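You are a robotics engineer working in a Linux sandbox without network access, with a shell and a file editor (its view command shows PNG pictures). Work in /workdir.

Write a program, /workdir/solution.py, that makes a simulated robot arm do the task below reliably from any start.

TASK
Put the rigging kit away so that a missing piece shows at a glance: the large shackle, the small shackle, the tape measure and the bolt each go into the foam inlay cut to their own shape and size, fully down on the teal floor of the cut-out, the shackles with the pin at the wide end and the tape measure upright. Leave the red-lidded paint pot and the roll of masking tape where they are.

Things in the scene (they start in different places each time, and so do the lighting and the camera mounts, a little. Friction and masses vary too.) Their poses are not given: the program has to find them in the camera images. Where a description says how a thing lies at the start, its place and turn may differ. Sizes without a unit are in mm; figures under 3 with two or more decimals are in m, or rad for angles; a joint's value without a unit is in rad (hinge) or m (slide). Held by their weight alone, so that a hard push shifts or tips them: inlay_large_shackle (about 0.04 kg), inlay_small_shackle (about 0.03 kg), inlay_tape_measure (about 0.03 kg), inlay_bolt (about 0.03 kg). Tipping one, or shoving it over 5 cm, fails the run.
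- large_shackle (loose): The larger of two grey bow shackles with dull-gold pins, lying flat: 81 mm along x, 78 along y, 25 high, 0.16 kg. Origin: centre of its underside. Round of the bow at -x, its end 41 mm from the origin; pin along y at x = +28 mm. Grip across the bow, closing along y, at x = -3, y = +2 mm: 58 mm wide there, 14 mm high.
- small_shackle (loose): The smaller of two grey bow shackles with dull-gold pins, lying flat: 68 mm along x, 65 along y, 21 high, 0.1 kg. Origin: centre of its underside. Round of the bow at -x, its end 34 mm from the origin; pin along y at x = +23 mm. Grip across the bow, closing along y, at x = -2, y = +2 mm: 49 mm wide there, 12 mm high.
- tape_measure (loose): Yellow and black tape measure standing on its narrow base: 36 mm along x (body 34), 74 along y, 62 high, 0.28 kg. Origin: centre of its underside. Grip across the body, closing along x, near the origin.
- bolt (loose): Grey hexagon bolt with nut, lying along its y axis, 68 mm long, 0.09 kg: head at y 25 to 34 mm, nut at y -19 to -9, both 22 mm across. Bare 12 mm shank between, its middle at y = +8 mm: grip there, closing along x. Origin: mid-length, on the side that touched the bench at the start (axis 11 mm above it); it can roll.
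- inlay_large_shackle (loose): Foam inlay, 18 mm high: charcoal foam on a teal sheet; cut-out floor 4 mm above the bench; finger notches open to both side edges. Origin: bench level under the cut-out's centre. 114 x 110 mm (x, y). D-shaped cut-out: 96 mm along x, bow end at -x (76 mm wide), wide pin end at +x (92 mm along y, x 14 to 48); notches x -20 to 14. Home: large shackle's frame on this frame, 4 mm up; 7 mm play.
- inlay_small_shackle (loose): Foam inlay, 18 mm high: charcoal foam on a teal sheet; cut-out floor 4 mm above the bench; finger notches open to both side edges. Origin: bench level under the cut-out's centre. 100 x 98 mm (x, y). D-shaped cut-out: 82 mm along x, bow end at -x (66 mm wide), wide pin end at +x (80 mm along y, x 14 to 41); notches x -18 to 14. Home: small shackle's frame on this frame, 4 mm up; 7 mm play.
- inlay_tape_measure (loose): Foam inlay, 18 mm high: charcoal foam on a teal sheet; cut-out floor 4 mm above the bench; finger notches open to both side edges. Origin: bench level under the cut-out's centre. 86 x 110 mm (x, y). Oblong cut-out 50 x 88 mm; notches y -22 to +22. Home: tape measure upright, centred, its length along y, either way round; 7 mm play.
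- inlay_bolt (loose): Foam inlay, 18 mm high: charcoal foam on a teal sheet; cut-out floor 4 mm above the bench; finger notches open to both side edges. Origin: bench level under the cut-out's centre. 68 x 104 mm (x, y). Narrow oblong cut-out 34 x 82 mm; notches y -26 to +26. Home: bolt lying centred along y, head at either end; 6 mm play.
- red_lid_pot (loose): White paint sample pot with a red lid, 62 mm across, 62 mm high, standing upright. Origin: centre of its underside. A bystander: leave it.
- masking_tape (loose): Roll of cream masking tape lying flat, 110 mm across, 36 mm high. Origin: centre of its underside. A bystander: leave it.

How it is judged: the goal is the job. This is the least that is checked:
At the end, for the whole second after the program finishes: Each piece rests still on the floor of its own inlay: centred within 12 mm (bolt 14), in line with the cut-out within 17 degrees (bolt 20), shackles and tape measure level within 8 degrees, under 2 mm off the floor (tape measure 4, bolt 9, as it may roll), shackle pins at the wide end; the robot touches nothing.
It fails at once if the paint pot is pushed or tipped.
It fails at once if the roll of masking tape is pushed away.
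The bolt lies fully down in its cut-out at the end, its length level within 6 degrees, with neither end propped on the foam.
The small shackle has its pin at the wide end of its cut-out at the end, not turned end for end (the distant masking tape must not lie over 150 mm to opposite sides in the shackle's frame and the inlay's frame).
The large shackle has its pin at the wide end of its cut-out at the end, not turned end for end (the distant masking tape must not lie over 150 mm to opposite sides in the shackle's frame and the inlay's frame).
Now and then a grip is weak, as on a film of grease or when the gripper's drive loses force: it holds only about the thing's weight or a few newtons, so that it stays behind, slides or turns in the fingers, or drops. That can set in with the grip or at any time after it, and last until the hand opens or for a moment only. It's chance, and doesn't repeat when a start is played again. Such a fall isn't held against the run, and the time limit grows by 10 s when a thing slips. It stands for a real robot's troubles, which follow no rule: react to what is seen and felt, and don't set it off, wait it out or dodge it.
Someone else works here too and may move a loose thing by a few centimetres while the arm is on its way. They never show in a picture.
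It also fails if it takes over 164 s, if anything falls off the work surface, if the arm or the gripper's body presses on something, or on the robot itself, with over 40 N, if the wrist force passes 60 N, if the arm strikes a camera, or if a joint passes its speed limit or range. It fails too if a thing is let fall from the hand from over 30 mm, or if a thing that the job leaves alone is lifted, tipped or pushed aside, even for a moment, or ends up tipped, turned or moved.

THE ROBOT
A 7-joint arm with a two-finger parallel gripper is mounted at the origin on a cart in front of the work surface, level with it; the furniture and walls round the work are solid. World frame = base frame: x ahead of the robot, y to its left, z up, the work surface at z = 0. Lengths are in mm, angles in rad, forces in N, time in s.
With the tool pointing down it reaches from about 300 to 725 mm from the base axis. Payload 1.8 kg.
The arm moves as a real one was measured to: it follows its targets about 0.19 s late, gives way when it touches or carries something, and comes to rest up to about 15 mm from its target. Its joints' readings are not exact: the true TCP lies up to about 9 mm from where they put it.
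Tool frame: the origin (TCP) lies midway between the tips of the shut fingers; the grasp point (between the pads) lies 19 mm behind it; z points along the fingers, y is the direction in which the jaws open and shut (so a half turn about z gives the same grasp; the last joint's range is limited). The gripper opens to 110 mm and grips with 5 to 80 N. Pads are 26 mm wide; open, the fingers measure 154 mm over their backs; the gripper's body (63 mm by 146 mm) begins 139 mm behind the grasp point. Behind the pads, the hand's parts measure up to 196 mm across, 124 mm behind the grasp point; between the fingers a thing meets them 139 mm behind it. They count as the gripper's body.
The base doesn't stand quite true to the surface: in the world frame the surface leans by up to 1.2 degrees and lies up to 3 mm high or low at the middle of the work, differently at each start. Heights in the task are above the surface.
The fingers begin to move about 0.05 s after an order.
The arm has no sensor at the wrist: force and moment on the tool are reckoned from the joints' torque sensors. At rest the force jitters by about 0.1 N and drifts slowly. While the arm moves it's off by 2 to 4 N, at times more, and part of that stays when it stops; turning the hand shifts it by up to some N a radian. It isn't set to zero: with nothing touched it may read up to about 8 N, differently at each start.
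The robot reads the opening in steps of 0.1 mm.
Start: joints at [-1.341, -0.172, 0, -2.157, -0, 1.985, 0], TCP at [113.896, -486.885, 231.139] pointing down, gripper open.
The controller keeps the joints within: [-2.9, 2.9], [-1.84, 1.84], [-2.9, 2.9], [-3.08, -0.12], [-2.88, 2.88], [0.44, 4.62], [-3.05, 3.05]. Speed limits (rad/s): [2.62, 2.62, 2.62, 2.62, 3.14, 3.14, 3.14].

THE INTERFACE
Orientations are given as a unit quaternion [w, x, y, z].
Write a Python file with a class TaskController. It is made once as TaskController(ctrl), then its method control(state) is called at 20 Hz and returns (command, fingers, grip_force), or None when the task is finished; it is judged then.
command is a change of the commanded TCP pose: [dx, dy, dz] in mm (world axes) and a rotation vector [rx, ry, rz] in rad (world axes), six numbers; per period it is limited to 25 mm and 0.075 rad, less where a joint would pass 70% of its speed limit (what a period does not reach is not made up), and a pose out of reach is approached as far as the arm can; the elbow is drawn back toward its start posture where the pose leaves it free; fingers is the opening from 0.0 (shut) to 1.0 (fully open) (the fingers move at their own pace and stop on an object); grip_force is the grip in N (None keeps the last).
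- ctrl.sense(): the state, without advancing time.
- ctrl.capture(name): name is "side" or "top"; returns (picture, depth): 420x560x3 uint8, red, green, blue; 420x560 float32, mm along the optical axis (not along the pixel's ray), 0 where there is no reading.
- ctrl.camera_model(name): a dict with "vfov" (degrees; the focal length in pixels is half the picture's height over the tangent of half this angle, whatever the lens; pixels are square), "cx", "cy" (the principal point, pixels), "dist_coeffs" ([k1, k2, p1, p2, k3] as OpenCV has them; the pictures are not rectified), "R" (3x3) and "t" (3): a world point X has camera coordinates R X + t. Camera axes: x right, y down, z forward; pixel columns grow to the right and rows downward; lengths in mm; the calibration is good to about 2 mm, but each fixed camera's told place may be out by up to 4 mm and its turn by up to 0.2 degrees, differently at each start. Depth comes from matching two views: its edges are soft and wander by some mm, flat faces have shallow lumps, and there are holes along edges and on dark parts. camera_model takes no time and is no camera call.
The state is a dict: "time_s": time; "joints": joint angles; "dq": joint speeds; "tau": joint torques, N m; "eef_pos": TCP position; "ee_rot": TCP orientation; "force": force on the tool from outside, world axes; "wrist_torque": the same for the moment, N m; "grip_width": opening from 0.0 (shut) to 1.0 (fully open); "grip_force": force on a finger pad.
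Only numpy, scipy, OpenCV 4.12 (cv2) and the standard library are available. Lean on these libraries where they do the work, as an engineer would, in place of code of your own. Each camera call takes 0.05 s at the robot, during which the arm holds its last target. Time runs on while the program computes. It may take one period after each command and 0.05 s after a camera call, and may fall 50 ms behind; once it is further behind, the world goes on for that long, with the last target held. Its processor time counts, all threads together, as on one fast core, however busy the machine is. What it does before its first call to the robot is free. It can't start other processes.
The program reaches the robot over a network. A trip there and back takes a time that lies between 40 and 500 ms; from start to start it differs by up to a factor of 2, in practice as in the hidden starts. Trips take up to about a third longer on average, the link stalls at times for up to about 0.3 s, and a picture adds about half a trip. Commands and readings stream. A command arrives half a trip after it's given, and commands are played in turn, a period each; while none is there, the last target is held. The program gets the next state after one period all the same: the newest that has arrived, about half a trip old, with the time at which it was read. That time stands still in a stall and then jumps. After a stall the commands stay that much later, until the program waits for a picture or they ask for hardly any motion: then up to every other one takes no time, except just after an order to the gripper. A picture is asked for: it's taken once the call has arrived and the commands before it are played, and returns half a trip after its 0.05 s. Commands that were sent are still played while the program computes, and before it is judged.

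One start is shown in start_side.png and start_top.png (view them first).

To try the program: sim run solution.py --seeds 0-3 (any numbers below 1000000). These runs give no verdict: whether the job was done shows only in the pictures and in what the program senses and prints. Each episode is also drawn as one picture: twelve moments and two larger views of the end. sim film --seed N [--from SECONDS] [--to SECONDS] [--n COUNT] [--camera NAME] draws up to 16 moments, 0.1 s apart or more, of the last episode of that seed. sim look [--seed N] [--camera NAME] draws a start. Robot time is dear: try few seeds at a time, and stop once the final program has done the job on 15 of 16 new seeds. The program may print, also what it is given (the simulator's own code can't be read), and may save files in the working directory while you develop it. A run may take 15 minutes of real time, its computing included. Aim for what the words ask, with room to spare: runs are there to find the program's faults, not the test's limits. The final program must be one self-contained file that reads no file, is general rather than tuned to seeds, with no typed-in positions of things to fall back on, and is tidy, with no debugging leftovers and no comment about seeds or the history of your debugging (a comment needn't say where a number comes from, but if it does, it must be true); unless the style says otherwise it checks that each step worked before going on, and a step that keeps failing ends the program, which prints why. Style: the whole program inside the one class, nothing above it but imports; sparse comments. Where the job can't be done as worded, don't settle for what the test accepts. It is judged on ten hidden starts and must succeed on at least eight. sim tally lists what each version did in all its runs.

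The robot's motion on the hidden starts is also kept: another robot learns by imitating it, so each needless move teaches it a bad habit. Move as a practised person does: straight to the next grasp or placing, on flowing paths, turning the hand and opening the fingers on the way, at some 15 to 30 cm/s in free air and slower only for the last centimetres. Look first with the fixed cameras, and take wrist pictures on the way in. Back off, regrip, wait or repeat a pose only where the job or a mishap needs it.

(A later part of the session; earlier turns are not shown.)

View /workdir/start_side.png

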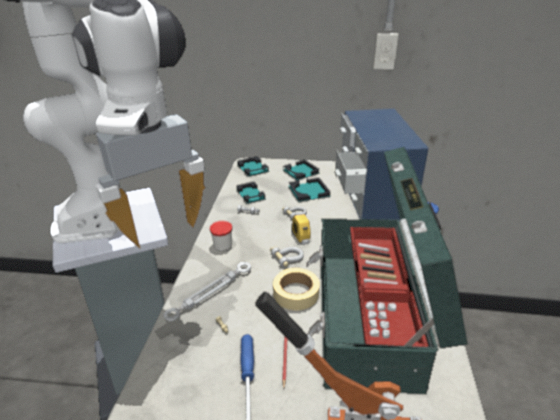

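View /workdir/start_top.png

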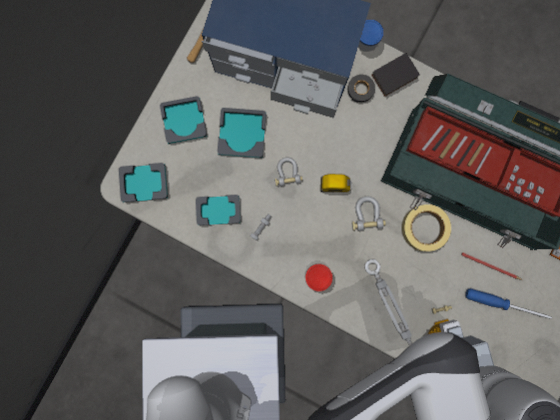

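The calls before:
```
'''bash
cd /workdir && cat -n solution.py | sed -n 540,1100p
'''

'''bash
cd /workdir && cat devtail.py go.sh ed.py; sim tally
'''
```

```text
   540	
   541	    @staticmethod
   542	    def rigid_sensitivity(lever):
   543	        return np.block([[np.eye(3), np.cross(np.eye(3), lever).T], [np.zeros((3, 3)), np.eye(3)]])
   544	
   545	    def side_sensitivity(self, point):
   546	        return np.hstack([np.zeros((3, 13)), self.rigid_sensitivity(point - self.side_told.eye)[:3], np.zeros((3, 1))])
   547	
   548	    def ray_axes(self, camera, point):
   549	        ray = (point - camera.eye) / np.linalg.norm(point - camera.eye)
   550	        down = np.cross(ray, camera.R[0])
   551	        return np.array([np.cross(down, ray), down, ray]) / [[np.linalg.norm(down)], [np.linalg.norm(down)], [1]]
   552	
   553	    def observe(self, rows, surprise, noise):
   554	        """Adds a measurement, given as its difference from the present estimate; outliers are dropped."""
   555	        rows, surprise = rows / np.array(noise)[:, None], surprise / noise
   556	        expected = rows @ np.linalg.solve(self.information, rows.T) + np.eye(len(rows))
   557	        if surprise @ np.linalg.solve(expected, surprise) > 25:
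   558	            return
   559	        self.information += rows.T @ rows
   560	        self.errors = self.errors + np.linalg.solve(self.information, rows.T @ surprise)
   561	        side, told = self.cameras["side"], self.side_told
   562	        side.R = told.R @ Rotation.from_rotvec(self.errors[16:19]).as_matrix()
   563	        side.eye = told.eye - self.errors[13:16]
   564	
   565	    def sight_cap(self, view):
   566	        camera = view.camera
   567	        T, J = self.kinematics(np.r_[view.joints[:6], 0], self.TOOL + self.CAP_CENTRE[2])
   568	        rows = self.pose_sensitivity(T, J)
   569	        T = np.linalg.inv(self.bench) @ self.displaced(T, rows @ self.errors)
   570	        expected = self.apply(T, np.r_[self.CAP_CENTRE[:2], 0])
   571	        plane = T[:3, :3] @ Rotation.from_euler("y", self.CAP_TILT).as_matrix()
   572	        axes, centre = self.ray_axes(camera, expected), expected
   573	        angles = np.arange(48) * np.pi / 24
   574	        spokes = np.c_[np.cos(angles), np.sin(angles)] @ plane[:, :2].T
   575	        rim = np.c_[np.cos(angles), np.sin(angles)] * self.CAP_AXES @ plane[:, :2].T
   576	        for span in (20, 6):
   577	            offsets = np.arange(-span, span + 0.1, 0.25)
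   578	            pixels = self.project(camera, (centre + rim + offsets[:, None, None] * spokes).reshape(-1, 3))
   579	            profile = map_coordinates(view.colour[..., 1], pixels.T[::-1], order=1).reshape(len(offsets), -1)
   580	            edges = np.full(len(angles), np.nan)
   581	            for k, peak in enumerate(np.argmax(profile[8:] - profile[:-8], axis=0) + 4):
   582	                near = slice(max(peak - 8, 0), peak + 9)
   583	                rising = np.maximum.accumulate(profile[near, k])
   584	                if rising[-1] - rising[0] > 0.3:
   585	                    edges[k] = np.interp((rising[0] + rising[-1]) / 2, rising, offsets[near])
   586	            found = np.isfinite(edges)
   587	            if found.sum() < 20:
   588	                return
   589	            fit = least_squares(lambda x: spokes[found] @ plane[:, :2] @ x - edges[found], [0, 0], loss="soft_l1", f_scale=0.5)
   590	            centre = centre + plane[:, :2] @ fit.x
   591	        if np.median(np.abs(fit.fun)) > 1.0:
   592	            return
   593	        u, v = np.int32(self.project(camera, centre[None])[0])
   594	        patch = np.s_[max(v - 10, 0):v + 11, max(u - 10, 0):u + 11]
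   595	        depth = view.depth[patch]
   596	        if (depth > 0).sum() > 100:
   597	            above = (camera.eye + camera.rays[patch][depth > 0] @ camera.R * depth[depth > 0, None] - centre) @ plane[:, 2]
   598	            centre = centre + axes[2] * (np.median(above) + self.CAP_DOME) / (axes[2] @ plane[:, 2])
   599	            rows = axes @ rows[:3]
   600	            rows[2, 19] = 1
   601	            self.observe(rows, axes @ (centre - expected) - [0, 0, self.errors[19]], [0.6, 0.7, 1.1])
   602	
   603	    def sight_fingers(self, view):
   604	        hand, camera = self.hand_pose(), view.camera
   605	        fingers = self.make_fingers(hand, 2)[0]
   606	        window = self.window(camera, self.apply(hand, fingers.points), 9)
   607	        if window is None:
   608	            return
   609	        roots = self.make_thing("roots", [(self.box(-22, 22, s * (self.width() / 2 - 6), s * (self.width() / 2 + 48), -175, -88), "foam")
   610	                                          for s in (-1, 1)], T=hand)
   611	        usable = self.render(camera, window, [roots])[..., 0] > 0.99
   612	        seen = view.colour[window]
   613	        inside = (seen[..., 0] - seen[..., 2] > 0.15) & (seen[..., 1] < 0.85 * seen[..., 0]) & usable
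   614	        if inside.sum() < 60:
   615	            return
   616	        level, model_level = np.median((seen[..., 1] - seen[..., 2])[inside]), np.subtract(*camera.look["finger"][1:])
   617	        observed = np.clip((seen[..., 1] - seen[..., 2]) / level, 0, 1)
   618	        axes = self.ray_axes(camera, hand[:3, 3])[:2]
   619	        others = self.render(camera, window, self.pieces)
   620	        usable &= cv2.dilate(np.uint8(others[..., 1] - others[..., 2] > 0.04), np.ones((5, 5), np.uint8)) == 0
   621	
   622	        def residual(x):
   623	            fingers.T = self.displaced(hand, np.r_[x @ axes, 0, 0, 0])
   624	            drawn = self.render(camera, window, [fingers])
   625	            return ((drawn[..., 1] - drawn[..., 2]) / model_level - observed)[usable]
   626	
   627	        shift = self.minimise(residual, [1.2, 1.2], [30, 30], 0.3)
   628	        rows = self.pose_sensitivity(*self.kinematics(view.joints))[:3] + self.side_sensitivity(hand[:3, 3])
   629	        self.observe(axes @ rows, shift, [0.5, 1.3])
   630	
   631	    def align_side_camera(self, view):
   632	        for thing in [p.inlay for p in self.pieces] + [p for p in self.pieces if p.height < 30]:
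   633	            axes = self.ray_axes(view.camera, thing.T[:3, 3])[:2]
   634	            start = thing.T
   635	            if not self.errors[13:19].any():
   636	                start = self.search(thing, view, [start], self.window(view.camera, self.apply(start, thing.points), 12))[0]
   637	            fit = self.fit(thing, [view], start, np.c_[axes, np.zeros((2, 3))])
   638	            if fit.visible > 0.7 and fit.score > 0.5:
   639	                self.observe(axes @ self.side_sensitivity(thing.T[:3, 3]), axes @ (fit.T - thing.T)[:3, 3], [0.7, 0.7])
   640	
   641	    def look_from_hand(self):
   642	        """A last look before going down; the top camera joins in while the hand's place is uncertain."""
   643	        views = [self.capture("side")]
   644	        rows = self.pose_sensitivity(*self.kinematics(self.state["joints"]))[:2]
   645	        if np.trace(rows @ np.linalg.solve(self.information, rows.T)) > 1.8 ** 2:
   646	            views.append(self.capture("top"))
   647	            self.sight_cap(views[1])
   648	        if self.held is None:
   649	            self.sight_fingers(views[0])
   650	        return views
   651	
   652	    # ---- Finding things
   653	
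   654	    def make_camera(self, name):
   655	        model = self.ctrl.camera_model(name)
   656	        focal = 210 / np.tan(np.radians(model["vfov"]) / 2)
   657	        K = np.array([[focal, 0, model["cx"]], [0, focal, model["cy"]], [0, 0, 1]])
   658	        R, distortion = np.array(model["R"], float), np.array(model["dist_coeffs"], float)
   659	        pixels = np.dstack(np.meshgrid(np.arange(560.0), np.arange(420.0)))
   660	        rays = cv2.undistortPoints(pixels.reshape(-1, 1, 2), K, distortion).reshape(420, 560, 2)
   661	        return Record(name=name, K=K, distortion=distortion, R=R, eye=-R.T @ np.array(model["t"], float),
   662	                      rays=np.float32(np.dstack([rays, np.ones((420, 560))])), look=self.LOOKS[name])
   663	
   664	    def capture(self, name):
   665	        picture, depth = self.ctrl.capture(name)
   666	        self.state = self.ctrl.sense()
   667	        self.catch_up()
   668	        camera = self.cameras[name]
   669	        colour, sample = self.tone[picture], np.s_[2::5, 2::5]
   670	        on_bench = self.on_bench(camera.eye + camera.rays[sample] @ camera.R * depth[sample][..., None])
   671	        colour /= np.median(colour[sample][on_bench], axis=0)
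   672	        smooth = cv2.morphologyEx(colour[..., 1], cv2.MORPH_GRADIENT, np.ones((5, 5), np.uint8))[sample] < 0.1
   673	        plain = np.float32(on_bench & smooth & (np.abs(self.chroma(colour[sample])).max(axis=2) < 0.35))[..., None]
   674	        tint = cv2.GaussianBlur(colour[sample] * plain + 0.02, (0, 0), 3)
   675	        colour /= cv2.resize(tint / tint[..., 1:2], (560, 420))
   676	        height = camera.eye[2] + camera.rays @ np.float32(camera.R[:, 2]) * depth
   677	        return Record(camera=camera, colour=colour, depth=depth, height=np.where(depth > 0, height, 0), joints=self.state["joints"])
   678	
   679	    @staticmethod
   680	    def on_bench(points):
   681	        reach = np.hypot(points[..., 0], points[..., 1])
   682	        return (np.abs(points[..., 2]) < 20) & (points[..., 0] > 200) & (reach > 300) & (reach < 780)
   683	
   684	    def survey(self):
   685	        top, side = self.capture("top"), self.capture("side")
   686	        camera = top.camera
   687	        points = camera.eye + camera.rays[::2, ::2] @ camera.R * top.depth[::2, ::2, None]
   688	        plain = np.abs(self.chroma(top.colour[::2, ::2])).max(axis=2) < 0.3
   689	        flat = points[self.on_bench(points) & (cv2.erode(np.uint8(plain), np.ones((5, 5), np.uint8)) > 0)]
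   690	        a, b, c = least_squares(lambda p: flat[:, :2] @ p[:2] + p[2] - flat[:, 2], np.zeros(3), loss="soft_l1", f_scale=4).x
   691	        self.bench = self.displaced(np.eye(4), np.array([0, 0, c, b, -a, 0]))
   692	        for each in self.cameras.values():
   693	            each.R, each.eye = each.R @ self.bench[:3, :3], self.apply(np.linalg.inv(self.bench), each.eye)
   694	        self.side_told = Record(R=side.camera.R, eye=side.camera.eye)
   695	        hand = self.hand_pose()
   696	        self.at = np.r_[hand[:3, 3], self.yaw_of(hand), 0, 0]
   697	        self.correction[:] = self.difference(self.commanded, self.bench @ self.hand_matrix(self.at))
   698	
   699	        for thing in self.things:
   700	            if not self.find(thing, top) and thing is not self.pot:
   701	                raise RuntimeError(f"cannot find the {thing.name}")
   702	        self.things = [t for t in self.things if t.T is not None]
   703	        self.map_furniture(top, self.apply(np.linalg.inv(self.bench), points))
   704	        self.align_side_camera(side)
   705	        self.sight_fingers(side)
   706	
   707	    def map_furniture(self, view, points):
   708	        """The outlines of whatever else stands on the bench, widened a little since depth edges are soft."""
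   709	        cell, corner, size = 6.0, np.array([170, -620]), (120, 180)
   710	        modelled = self.render(view.camera, np.s_[0:420, 0:560], self.things)
   711	        modelled = cv2.dilate(np.uint8(np.abs(modelled - 1).max(axis=2) > 0.02), np.ones((9, 9), np.uint8))[::2, ::2] > 0
   712	        coloured = cv2.erode(np.uint8(np.abs(self.chroma(view.colour)).max(axis=2) > 0.4), np.ones((2, 2), np.uint8))[::2, ::2] > 0
   713	        depth, height = view.depth[::2, ::2], points[..., 2]
   714	        steady = (cv2.morphologyEx(depth, cv2.MORPH_GRADIENT, np.ones((2, 2), np.uint8)) < 60) & (depth > 0)
   715	        points = points[steady & ~modelled & ((height > 25) | (coloured & (height > -10))) & (height < 330)]
   716	        cells = np.int32((points[:, :2] - corner) // cell)
   717	        keep = ((cells >= 0) & (cells < size)).all(axis=1) & (np.linalg.norm(points[:, :2] - self.at[:2], axis=1) > 130)
   718	        heights = np.zeros(size, np.float32)
   719	        np.maximum.at(heights, tuple(cells[keep].T), np.maximum(points[keep, 2], 20))
   720	        near = np.ones((3, 3), np.uint8)
   721	        heights = np.where(cv2.dilate(heights, near) > 70, cv2.dilate(heights, near), heights)
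   722	        cells = np.argwhere(heights > cv2.erode(heights, near) + 12)
   723	        self.furniture = np.c_[corner + (cells + 0.5) * cell, heights[tuple(cells.T)]]
   724	
   725	    def find(self, thing, view):
   726	        """Searches the whole reach of the arm."""
   727	        corners = np.array([[x, y, 0.0] for x in (190, 780) for y in (-580, 300)])
   728	        span = 2 * np.pi if thing in self.pieces else thing.period
   729	        poses = [self.lying(corners.mean(axis=0)[:2], yaw) for yaw in np.arange(0, span - 0.01, np.pi / 12)]
   730	        fits = []
   731	        for start in self.search(thing, view, poses, self.window(view.camera, corners, 0), shrink=2, count=3):
   732	            fits.append(self.fit(thing, [view], self.settled(thing, start)))
   733	            if fits[-1].visible > 0.9 and fits[-1].score > 0.88:
   734	                break
   735	        best = max(fits, key=lambda f: f.score * f.visible)
   736	        thing.lost = best.score < 0.7 or best.visible < 0.7
   737	        if not thing.lost:
   738	            thing.T, thing.seen = best.T, True
   739	        return not thing.lost
   740	
   741	    def track(self, thing, views):
   742	        """Checks a thing's place where it can be seen, and follows it if it has been moved."""
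   743	        fit = self.fit(thing, views, thing.T)
   744	        if fit.visible < 0.3:
   745	            return
   746	        if fit.score < 0.6:
   747	            view = views[0]
   748	            turns = [self.displaced(thing.T, np.array([0, 0, 0, 0, 0, a])) for a in np.linspace(-0.6, 0.6, 7)]
   749	            around = self.apply(thing.T, thing.points)[None] + 65 * np.array([[[1, 0, 0]], [[-1, 0, 0]], [[0, 1, 0]], [[0, -1, 0]]])
   750	            start = self.search(thing, view, turns, self.window(view.camera, around.reshape(-1, 3), 6))[0]
   751	            other = self.fit(thing, views, self.settled(thing, start))
   752	            if other.visible > 0.3 and other.score > fit.score + 0.1:
   753	                fit = other
   754	        thing.lost = fit.score < 0.35
   755	        if thing.lost:
   756	            return
   757	        moved = np.linalg.norm(self.apply(fit.T, thing.shell) - self.apply(thing.T, thing.shell), axis=1).max()
   758	        clear_from_above = len(views) == 1 and views[0].camera.name == "top" and fit.visible > 0.8
   759	        if clear_from_above or moved > 9:
   760	            thing.T, thing.seen = fit.T, clear_from_above
   761	
   762	    def check_in_hand(self, piece, view):
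   763	        """Measures how far the piece has slid down in the fingers and swung about them."""
   764	        hand = self.hand_pose()
   765	        piece.T = hand @ piece.in_hand
   766	        axis, pivot = hand[:3, 1], self.apply(piece.T, piece.grip)
< truncated lines 228-309 >
...       if all(np.linalg.norm(T[:3, 3] - f[:3, 3]) > 12 or np.trace(T.T[:3, :3] @ f[:3, :3]) < 2 for f in found):
   849	                found.append(T)
   850	            if len(found) == count:
   851	                break
   852	        return found
   853	
   854	    def fit(self, thing, views, start, freedoms=np.eye(6)[[0, 1, 5]]):
   855	        """Refines a pose along the given freedoms. The score is the correlation of model and picture."""
   856	        trial, parts = Record(**vars(thing)), []
   857	        trial.T, visible = start, 0.0
   858	        for view in views:
   859	            camera = view.camera
   860	            window = self.window(camera, self.apply(start, thing.points), 6)
   861	            if window is None:
   862	                continue
   863	            behind, before = self.scene(camera, trial)
   864	            ground, cover = self.paint(camera, window, behind), self.paint(camera, window, before, blank=0)
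   865	            body = np.abs(self.render(camera, window, [trial]) - 1).max(axis=2) > 0.04
   866	            usable = self.unhidden(view, window, trial) & (cv2.dilate(np.uint8(body), np.ones((9, 9), np.uint8)) > 0)
   867	            share = (body & usable & ~cover[::self.SUPERSAMPLE, ::self.SUPERSAMPLE].any(axis=2)).sum() / max(body.sum(), 1)
   868	            if share > 0.15:
   869	                visible = max(visible, share)
   870	                parts.append((camera, window, ground, cover, usable, self.chroma(view.colour[window])[usable]))
   871	        if not parts:
   872	            return Record(T=start, score=0.0, visible=0.0)
   873	
   874	        def misfit(things):
   875	            return np.vstack([self.chroma(self.render(camera, window, things, ground, cover))[usable] - seen
   876	                              for camera, window, ground, cover, usable, seen in parts])
   877	
   878	        def residual(x):
   879	            trial.T = self.displaced(start, x @ freedoms)
   880	            return misfit([trial]).ravel()
   881	
   882	        def softened(differences):
   883	            return differences / np.sqrt(0.36 + (differences ** 2).sum(axis=1, keepdims=True))
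   884	
   885	        turning = freedoms[:, 3:].any(axis=1)
   886	        best = self.minimise(residual, np.where(turning, 0.025, 0.9), np.where(turning, 0.3, 12.0), 0.5)
   887	        without = misfit([])
   888	        expected, observed = softened(residual(best).reshape(-1, 2) - without), softened(-without)
   889	        near = np.where(np.linalg.norm(expected, axis=1, keepdims=True) > 0.03, 1.0, 0.3)
   890	        score = (expected * observed).sum() / np.sqrt((expected ** 2).sum() * (near * observed ** 2).sum() + 1e-6)
   891	        return Record(T=trial.T, score=score, visible=visible)
   892	
   893	    @staticmethod
   894	    def minimise(residual, steps, spreads, scale):
   895	        steps, spreads = np.array(steps, float), np.array(spreads, float)
   896	
   897	        def full(x):
   898	            return np.r_[residual(x * steps), x * steps / spreads]
   899	
   900	        def slopes(x):
   901	            return np.transpose([(full(x + d) - full(x - d)) / 2 for d in np.eye(len(x))])
   902	
   903	        last = np.zeros(len(steps))
   904	        for _ in range(10):
   905	            r, J = full(last), slopes(last)
   906	            weights = 1 / (1 + (r / scale) ** 2)
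   907	            change = -np.linalg.solve(J.T * weights @ J, J.T @ (weights * r))
   908	            last = last + np.clip(1.3 * change, -5, 5)
   909	            if np.abs(change).max() < 0.2:
   910	                break
   911	        return last * steps
   912	
   913	    # ---- Rendering
   914	
   915	    @staticmethod
   916	    def chroma(colour):
   917	        """Two colour ratios, which shadows leave unchanged."""
   918	        r, g, b = cv2.split(np.log(colour + np.float32(0.04)))
   919	        return np.arcsinh(cv2.merge([(b - (r + g) / 2) * 10, (g - r) / 0.15]))
   920	
   921	    def classify(self, colour):
   922	        blue, green = cv2.split(self.chroma(colour))
   923	        return np.select([green > 1.3, green < -2, blue < -2.1, blue < -0.8, blue > 0.35], [4, 5, 3, 2, 1], 0)
   924	
   925	    @staticmethod
   926	    def project(camera, points):
   927	        return cv2.projectPoints((points - camera.eye) @ camera.R.T, np.zeros(3), np.zeros(3), camera.K, camera.distortion)[0][:, 0]
   928	
   929	    def window(self, camera, points, border):
   930	        pixels = self.project(camera, points)
   931	        left, top = np.maximum(np.int32(pixels.min(axis=0)) - border, 0)
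   932	        right, bottom = np.minimum(np.int32(pixels.max(axis=0)) + border + 2, (560, 420))
   933	        return np.s_[top:bottom, left:right] if min(right - left, bottom - top) > 8 else None
   934	
   935	    def paint(self, camera, window, things, canvas=None, blank=WHITE):
   936	        rows, columns = window
   937	        if canvas is None:
   938	            size = (rows.stop - rows.start) * self.SUPERSAMPLE, (columns.stop - columns.start) * self.SUPERSAMPLE
   939	            canvas = np.full((*size, 3), blank, np.uint8)
   940	        for thing in things:
   941	            points = self.apply(thing.T, thing.points)
   942	            pixels = (self.project(camera, points) - (columns.start, rows.start) + 0.5) * self.SUPERSAMPLE - 0.5
   943	            if (pixels.max(axis=0) < 0).any() or (pixels.min(axis=0) > canvas.shape[1::-1]).any():
   944	                continue
   945	            pixels = np.int32(np.round(pixels * 16))
   946	            distance = self.apply(thing.T, thing.centres) @ camera.R[2] + 1e4 * thing.is_floor
   947	            for k in np.argsort(-distance):
   948	                colour = [round(c * self.WHITE) for c in camera.look[thing.materials[k]]]
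   949	                cv2.fillConvexPoly(canvas, cv2.convexHull(pixels[thing.spans[k]]), colour, cv2.LINE_8, 4)
   950	        return canvas
   951	
   952	    def render(self, camera, window, things, ground=None, cover=None):
   953	        canvas = self.paint(camera, window, things, None if ground is None else ground.copy())
   954	        if cover is not None:
   955	            cv2.copyTo(cover, cover, canvas)
   956	        small = cv2.resize(canvas, None, fx=1 / self.SUPERSAMPLE, fy=1 / self.SUPERSAMPLE, interpolation=cv2.INTER_AREA)
   957	        return cv2.GaussianBlur(small / np.float32(self.WHITE), (5, 5), camera.look["blur"])
   958	
   959	    # ---- Models, each a list of convex parts
   960	
   961	    def make_things(self):
   962	        bolt = [(self.rod(0, 11, r, a, b), "metal") for r, a, b in ((5.1, -33.6, 34), (9.6, 25.5, 34), (9.6, -18.7, -9.4))]
   963	        profile = ((33.3, 0), (33.3, 38), (30.3, 50.7), (21.6, 60.2), (-11.6, 60.2), (-18.2, 47.6), (-30.4, 16.3), (-26.5, 0))
   964	        tape = [(np.array([[x, y, z] for x in (-16, 16) for y, z in profile]), "yellow"),
   965	                (self.box(-16.7, 16.7, 33, 36.5, 0, 21), "foam"), (self.box(-10, 10, -36.5, -26, 0, 8), "metal")]
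   966	        shackle = dict(jaw=0.0, period=2 * np.pi, tip=2.5, hover=42, clearance=42)
   967	        self.pieces = [
   968	            self.make_thing("tape measure", tape, grip=(0, 0, 31), jaw=np.pi / 2, period=np.pi, width=35, span=36, tip=12.0,
   969	                            hover=36, clearance=22, mass=0.28, inlay=self.make_oblong_inlay("tape measure inlay", 43, 55, 25, 44, 22)),
   970	            self.make_thing("large shackle", self.shackle_parts(1.0), grip=(-3, 2, 9), width=58, span=58, mass=0.16, **shackle,
   971	                            inlay=self.make_d_inlay("large shackle inlay", 57, 55, 48, 38, 46, -20)),
   972	            self.make_thing("small shackle", self.shackle_parts(0.833), grip=(-2, 2, 8), width=49, span=49, mass=0.1, **shackle,
   973	                            inlay=self.make_d_inlay("small shackle inlay", 50, 49, 41, 33, 40, -18)),
   974	            self.make_thing("bolt", bolt, grip=(0, 8, 11), jaw=np.pi / 2, period=np.pi, width=12, span=22, tip=2.5,
   975	                            hover=42, clearance=36, mass=0.09, inlay=self.make_oblong_inlay("bolt inlay", 34, 52, 17, 41, 26)),
   976	        ]
   977	        pot = [(self.rod(0, 0, r, a, b, 16)[:, [0, 2, 1]], material) for r, a, b, material in ((29, 0, 52, "metal"), (31, 52, 62, "red"))]
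   978	        self.pot = self.make_thing("paint pot", pot, period=0.1)
   979	        self.things = [p.inlay for p in self.pieces] + [self.pot] + self.pieces
   980	
   981	    @staticmethod
   982	    def make_thing(name, parts, T=None, **facts):
   983	        shapes, materials = zip(*parts)
   984	        points, ends = np.vstack(shapes), np.cumsum([len(s) for s in shapes])
   985	        low, high = points.min(axis=0), points.max(axis=0)
   986	        shell = np.vstack([points] + [(s + np.roll(s, k, axis=0)) / 2 for s in shapes for k in (2, 3)])
   987	        shell = shell[np.argsort(-shell[:, 2])]
   988	        shell = shell[np.unique(np.int32(shell[:, :2] // 7), axis=0, return_index=True)[1]]
   989	        return Record(name=name, T=T, points=points, shell=shell, materials=materials, middle=(low + high) / 2,
   990	                      spans=[slice(e - len(s), e) for s, e in zip(shapes, ends)],
   991	                      centres=np.array([s.mean(axis=0) for s in shapes]), is_floor=np.array(materials) == "teal",
   992	                      height=high[2], radius=np.hypot(points[:, 0], points[:, 1]).max(),
   993	                      lost=False, seen=False, placed=False, checked=False, felt_floor=False, tries=0, **facts)
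   994	
   995	    def shackle_parts(self, scale):
   996	        angles = np.radians(np.linspace(-128, 128, 9))
   997	        line = np.vstack([[28, -21.4], np.c_[-10.8 - 23.8 * np.cos(angles), 2 + 23.8 * np.sin(angles)], [28, 25.4]])
   998	        heading = np.gradient(line, axis=0)
   999	        heading /= np.linalg.norm(heading, axis=1, keepdims=True)
  1000	        cos, sin = 6.5 * np.cos(np.arange(8) * np.pi / 4), 6.5 * np.sin(np.arange(8) * np.pi / 4)
  1001	        rings = [np.c_[x + cos * dy, y - cos * dx, 10.1 + 0.11 * x + sin] for (x, y), (dx, dy) in zip(line, heading)]
  1002	        parts = [(np.vstack(pair), "metal") for pair in zip(rings, rings[1:])]
  1003	        parts += [(self.rod(28, 13, 11.9, y - 7.4, y + 7.4), "metal") for y in line[[0, -1], 1]]
  1004	        parts += [(self.rod(28, 13, r, a, b), "gold") for r, a, b in ((8.8, -39, -34), (5.8, -34, -29), (5.8, -14, 18), (5.8, 33, 38.5))]
  1005	        return [(shape * scale, material) for shape, material in parts]
  1006	
  1007	    def make_d_inlay(self, name, half_x, half_y, end, bow, wide, notch):
  1008	        angles = np.linspace(-np.pi / 2, np.pi / 2, 9)
  1009	        arc = np.c_[notch - (end + notch) * np.cos(angles), bow * np.sin(angles)]
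  1010	        x, y = half_x - 0.5, half_y - 0.5
  1011	        # The outer face at the bow end does not show in the pictures, so only the foam's top is drawn there.
  1012	        foam = [np.array([[*xy, self.RIM] for xy in (p, q, (-x, q[1]), (-x, p[1]))]) for p, q in zip(arc, arc[1:])]
  1013	        foam.append(self.box(end, x, -y, y, self.FLOOR, self.RIM))
  1014	        for s in (-1, 1):
  1015	            foam += [self.box(-x, notch, s * bow, s * y, self.FLOOR, self.RIM), self.box(14, x, s * wide, s * y, self.FLOOR, self.RIM)]
  1016	        side = np.array([[notch, y], [14, y], [14, wide], [end, wide]])
  1017	        return self.make_inlay(name, x, y, foam, np.vstack([arc, side, side[::-1] * [1, -1]]), 2 * np.pi)
  1018	
  1019	    def make_oblong_inlay(self, name, half_x, half_y, wide, end, notch):
  1020	        x, y = half_x - 0.5, half_y - 0.5
  1021	        foam = [self.box(-x, x, end, y, self.FLOOR, self.RIM), self.box(-x, x, -y, -end, self.RIM - 1, self.RIM)]
  1022	        for s in (-1, 1):
  1023	            foam += [self.box(s * wide, s * x, notch, y, self.FLOOR, self.RIM), self.box(s * wide, s * x, -end, -notch, self.FLOOR, self.RIM)]
  1024	        return self.make_inlay(name, x, y, foam, self.box(-wide, wide, -end, end, 0, 0)[[0, 2, 6, 4], :2], np.pi)
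  1025	
  1026	    def make_inlay(self, name, x, y, foam, cutout, period):
  1027	        parts = [(self.box(-x, x, -y, y, 0, self.FLOOR), "teal")] + [(shape, "foam") for shape in foam]
  1028	        return self.make_thing(name, parts, cutout=np.float32(cutout), period=period)
  1029	
  1030	    def make_fingers(self, hand, per_thing):
  1031	        gap = self.state["grip_width"] * self.STROKE / 2 + 0.9
  1032	        sections = ((12.4, 2.0, -3.3), (11.8, 34.0, -75), (12.0, 36.0, -113))
  1033	        parts = [(np.array([[a * x, s * (gap + b * y), z] for x, y, z in sections for a in (-1, 1) for b in (0, 1)]), "finger")
  1034	                 for s in (-1, 1)]
  1035	        return [self.make_thing("finger", parts[k:k + per_thing], T=hand) for k in range(0, 2, per_thing)]
  1036	
  1037	    @staticmethod
  1038	    def box(x0, x1, y0, y1, z0, z1):
  1039	        return np.array(list(product((x0, x1), (y0, y1), (z0, z1))), float)
  1040	
  1041	    @staticmethod
  1042	    def rod(x, z, radius, y0, y1, sides=10):
  1043	        angles = np.arange(sides) * 2 * np.pi / sides
  1044	        return np.array([[x + radius * np.cos(a), y, z + radius * np.sin(a)] for a in angles for y in (y0, y1)])
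  1045	
  1046	    # ---- Poses
  1047	
  1048	    @staticmethod
  1049	    def apply(T, points):
  1050	        return points @ T[:3, :3].T + T[:3, 3]
  1051	
  1052	    @staticmethod
  1053	    def displaced(T, twist):
  1054	        moved = T.copy()
  1055	        moved[:3, 3] += twist[:3]
  1056	        moved[:3, :3] = cv2.Rodrigues(np.array(twist[3:], float))[0] @ T[:3, :3]
  1057	        return moved
  1058	
  1059	    @staticmethod
  1060	    def difference(T, origin):
  1061	        return np.r_[T[:3, 3] - origin[:3, 3], Rotation.from_matrix(T[:3, :3] @ origin[:3, :3].T).as_rotvec()]
  1062	
  1063	    def lying(self, xy, yaw, z=0.0):
  1064	        return self.displaced(np.eye(4), np.r_[xy, z, 0, 0, yaw])
  1065	
  1066	    def hand_matrix(self, pose):
  1067	        T = self.lying(pose[:2], pose[3]) @ self.displaced(np.diag([1.0, -1, -1, 1]), np.r_[0, 0, 0, pose[5], pose[4], 0])
  1068	        T[:3, 3] += T[:3, 2] * pose[2] / T[2, 2]
  1069	        return T
  1070	
  1071	    @staticmethod
  1072	    def through(tip, angles, T):
  1073	        """The hand pose that has the turn of T and its fingertips at the given point."""
  1074	        return np.r_[tip[:2] - T[:2, 2] * tip[2] / T[2, 2], tip[2], angles]
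  1075	
  1076	    @staticmethod
  1077	    def raised(pose, z):
  1078	        return np.r_[pose[:2], z, pose[3:]]
  1079	
  1080	    @staticmethod
  1081	    def yaw_of(T):
  1082	        return np.arctan2(T[1, 0], T[0, 0])
  1083	
  1084	    @staticmethod
  1085	    def wrap(angle, period):
  1086	        return (angle + period / 2) % period - period / 2
```

```text

import pickle as _pk, time as _tm, os as _os
np.set_printoptions(suppress=True,linewidth=200)
_Base=TaskController
class _Ctl:
    def __init__(s,c,o): s.c=c; s.o=o
    def camera_model(s,n): return s.c.camera_model(n)
    def sense(s):
        st=s.c.sense(); s.o.ev.append(('sense',st)); return st
    def capture(s,n):
        r=s.c.capture(n); s.o.ev.append(('cap',n,r)); return r
class TaskController(_Base):
    def __init__(s,ctrl):
        s.ev=[]; s.released={}; s.pics=[]; s.obs=[]; s.kind='mark'; s.log=[]; s.txt=[]; s.models={n:ctrl.camera_model(n) for n in('top','side')}
        super().__init__(_Ctl(ctrl,s))
    def say(s,t): s.txt.append('%5.1f %s'%(s.state['time_s'],t))
    def fit(s,th,v,start,*a):
        f=super().fit(th,v,start,*a); d=s.difference(f.T,start)
        if s.log: s.say('    fit %-20s %-8s d %s %s sc %.2f vis %.2f'%(th.name,'+'.join(x.camera.name for x in v),d[:3].round(1),d[3:].round(2),f.score,f.visible))
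        if s.log and v[0].camera.name=='side':
            w=s.window(v[0].camera,s.apply(start,th.points),14)
            if w is not None:
                tr=Record(**vars(th)); tr.T=f.T; a,b=s.scene(v[0].camera,tr); s.pics.append((len(s.txt),th.name,v[0].colour[w].copy(),s.render(v[0].camera,w,a+[tr]+b)))
        return f
    def observe(s,r,su,n):
        s.obs.append(dict(rows=r,y=su+r@s.errors,noise=n,kind=s.kind,joints=s.state['joints'],held=s.held is not None,eye=s.cameras['top'].eye))
        super().observe(r,su,n)
        if s.log: s.say('    obs %s'%su.round(1))
    def sight_cap(s,v): s.kind='cap'; super().sight_cap(v)
    def sight_fingers(s,v): s.kind='finger'; super().sight_fingers(v)
    def track(s,th,v):
        T=th.T; fresh=th.placed and not th.checked and th.felt_floor; super().track(th,v)
        if fresh and th.seen and th.name!='bolt':
            hand,rows,x=s.released[th.name]; a=hand[:3,1]; s.obs.append(dict(rows=a[None]@rows,y=np.array([a@(th.T-T)[:3,3]+a@rows@x]),noise=[.8],kind='placed',joints=s.state['joints'],held=False)); s.say('placed err %.1f'%(a@(th.T-T)[:3,3]))
    def work_fingers(s,o,v,th):
        for p in s.pieces:
            if p.placed and p.name not in s.released: s.released[p.name]=(s.hand_pose(),s.pose_sensitivity(*s.kinematics(s.state['joints']))[:3],s.errors.copy())
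            if not p.placed: s.released.pop(p.name,0)
        yield from super().work_fingers(o,v,th)
    def is_seated(s,p):
        r=super().is_seated(p); rel=np.linalg.inv(p.inlay.T)@p.T; t='SEAT %s %s off %s %.1f deg'%(p.name,r,rel[:2,3].round(1),np.degrees(s.wrap(s.yaw_of(rel),p.period))); s.say(t)
        if not(r and p.checked): print(t)
        return r
    def move(s,goal,o,**k):
        s.say('move %s open %.0f %s'%(goal.round(2),o,k)); yield from super().move(goal,o,**k)
    def capture(s,n):
        v=super().capture(n)
        if s.log: s.say('  %s: hand err %s w %.1f gf %.1f F %s'%(n,(s.difference(s.hand_pose(),s.hand_matrix(s.at))*[1,1,1,1e3,1e3,1e3]).round(1),s.width(),s.state['grip_force'],s.state['force'].round(1)))
        if s.log and s.held is None and s.state['grip_force']>.3 and s.at[2]<8:
            s.kind='touch'
        if 0:
            r=s.pose_sensitivity(*s.kinematics(s.state['joints']))[2:3]; s.obs.append(dict(rows=r,y=-s.hand_pose()[2:3,3]+r@s.errors,noise=[.5],kind='touch',joints=s.state['joints'],held=False))
        return v
    def control(s,st):
        s.ev.append(('state',st)); r=None
        try:
            r=super().control(st)
            if r is not None: s.log.append(dict(st=st,cmd=r,at=s.at.copy(),hand=s.hand_pose(),commanded=s.commanded.copy(),mis=s.mismatch.copy(),mj=s.model_joints.copy(),cj=s.command_joints.copy(),load=s.load,tgt=s.recent[-1]))
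            return r
        finally:
            if r is None or st['time_s']>160:
                k='%06d'%(abs(int(s.models['top']['t'][0]*1e6))%1000000); print('log',k,'errors',(s.errors[:7]*1e3).round(1))
                _pk.dump(dict(ev=s.ev,pics=s.pics,obs=s.obs,log=s.log,models=s.models),open('/workdir/data/r_%s.pkl'%k,'wb')); open('/workdir/data/r_%s.txt'%k,'w').write('\n'.join(s.txt)+'\n')
cd /workdir; cat solution.py devtail.py > dev.py; sim run dev.py --seeds $1
s=open('/workdir/solution.py').read()
def rep(a,b,n=1):
    global s
    assert s.count(a)==n,(s.count(a),a); s=s.replace(a,b); open('/workdir/solution.py','w').write(s)
def between(a,b,new):
    global s
    i=s.index(a); j=s.index(b,i); s=s[:i]+new+s[j:]; open('/workdir/solution.py','w').write(s)
version 1, grab.py: 8 runs, on seeds 0-7; peak wrist force 0 N, highest fall 0 mm, largest shift of a thing to be left alone 0 mm
version 2, exp1.py: 2 runs, on seeds 1-2; peak wrist force 2 N, highest fall 0 mm, largest shift of a thing to be left alone 0 mm
version 3, dev.py: 1 runs, on seeds 1; peak wrist force 15 N, highest fall 0 mm, largest shift of a thing to be left alone 0 mm
version 4, dev.py: 2 runs, on seeds 1-2; peak wrist force 23 N, highest fall 0 mm, largest shift of a thing to be left alone 0 mm
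version 5, grab.py: 32 runs, on seeds 8-39; peak wrist force 0 N, highest fall 0 mm, largest shift of a thing to be left alone 0 mm
version 6, dev.py: 4 runs, on seeds 2-5; peak wrist force 19 N, highest fall 1 mm, largest shift of a thing to be left alone 0 mm
version 7, dev.py: 8 runs, on seeds 2-9; peak wrist force 10 N, highest fall 10 mm, largest shift of a thing to be left alone 0 mm
The program as it stands hasn't run.
```

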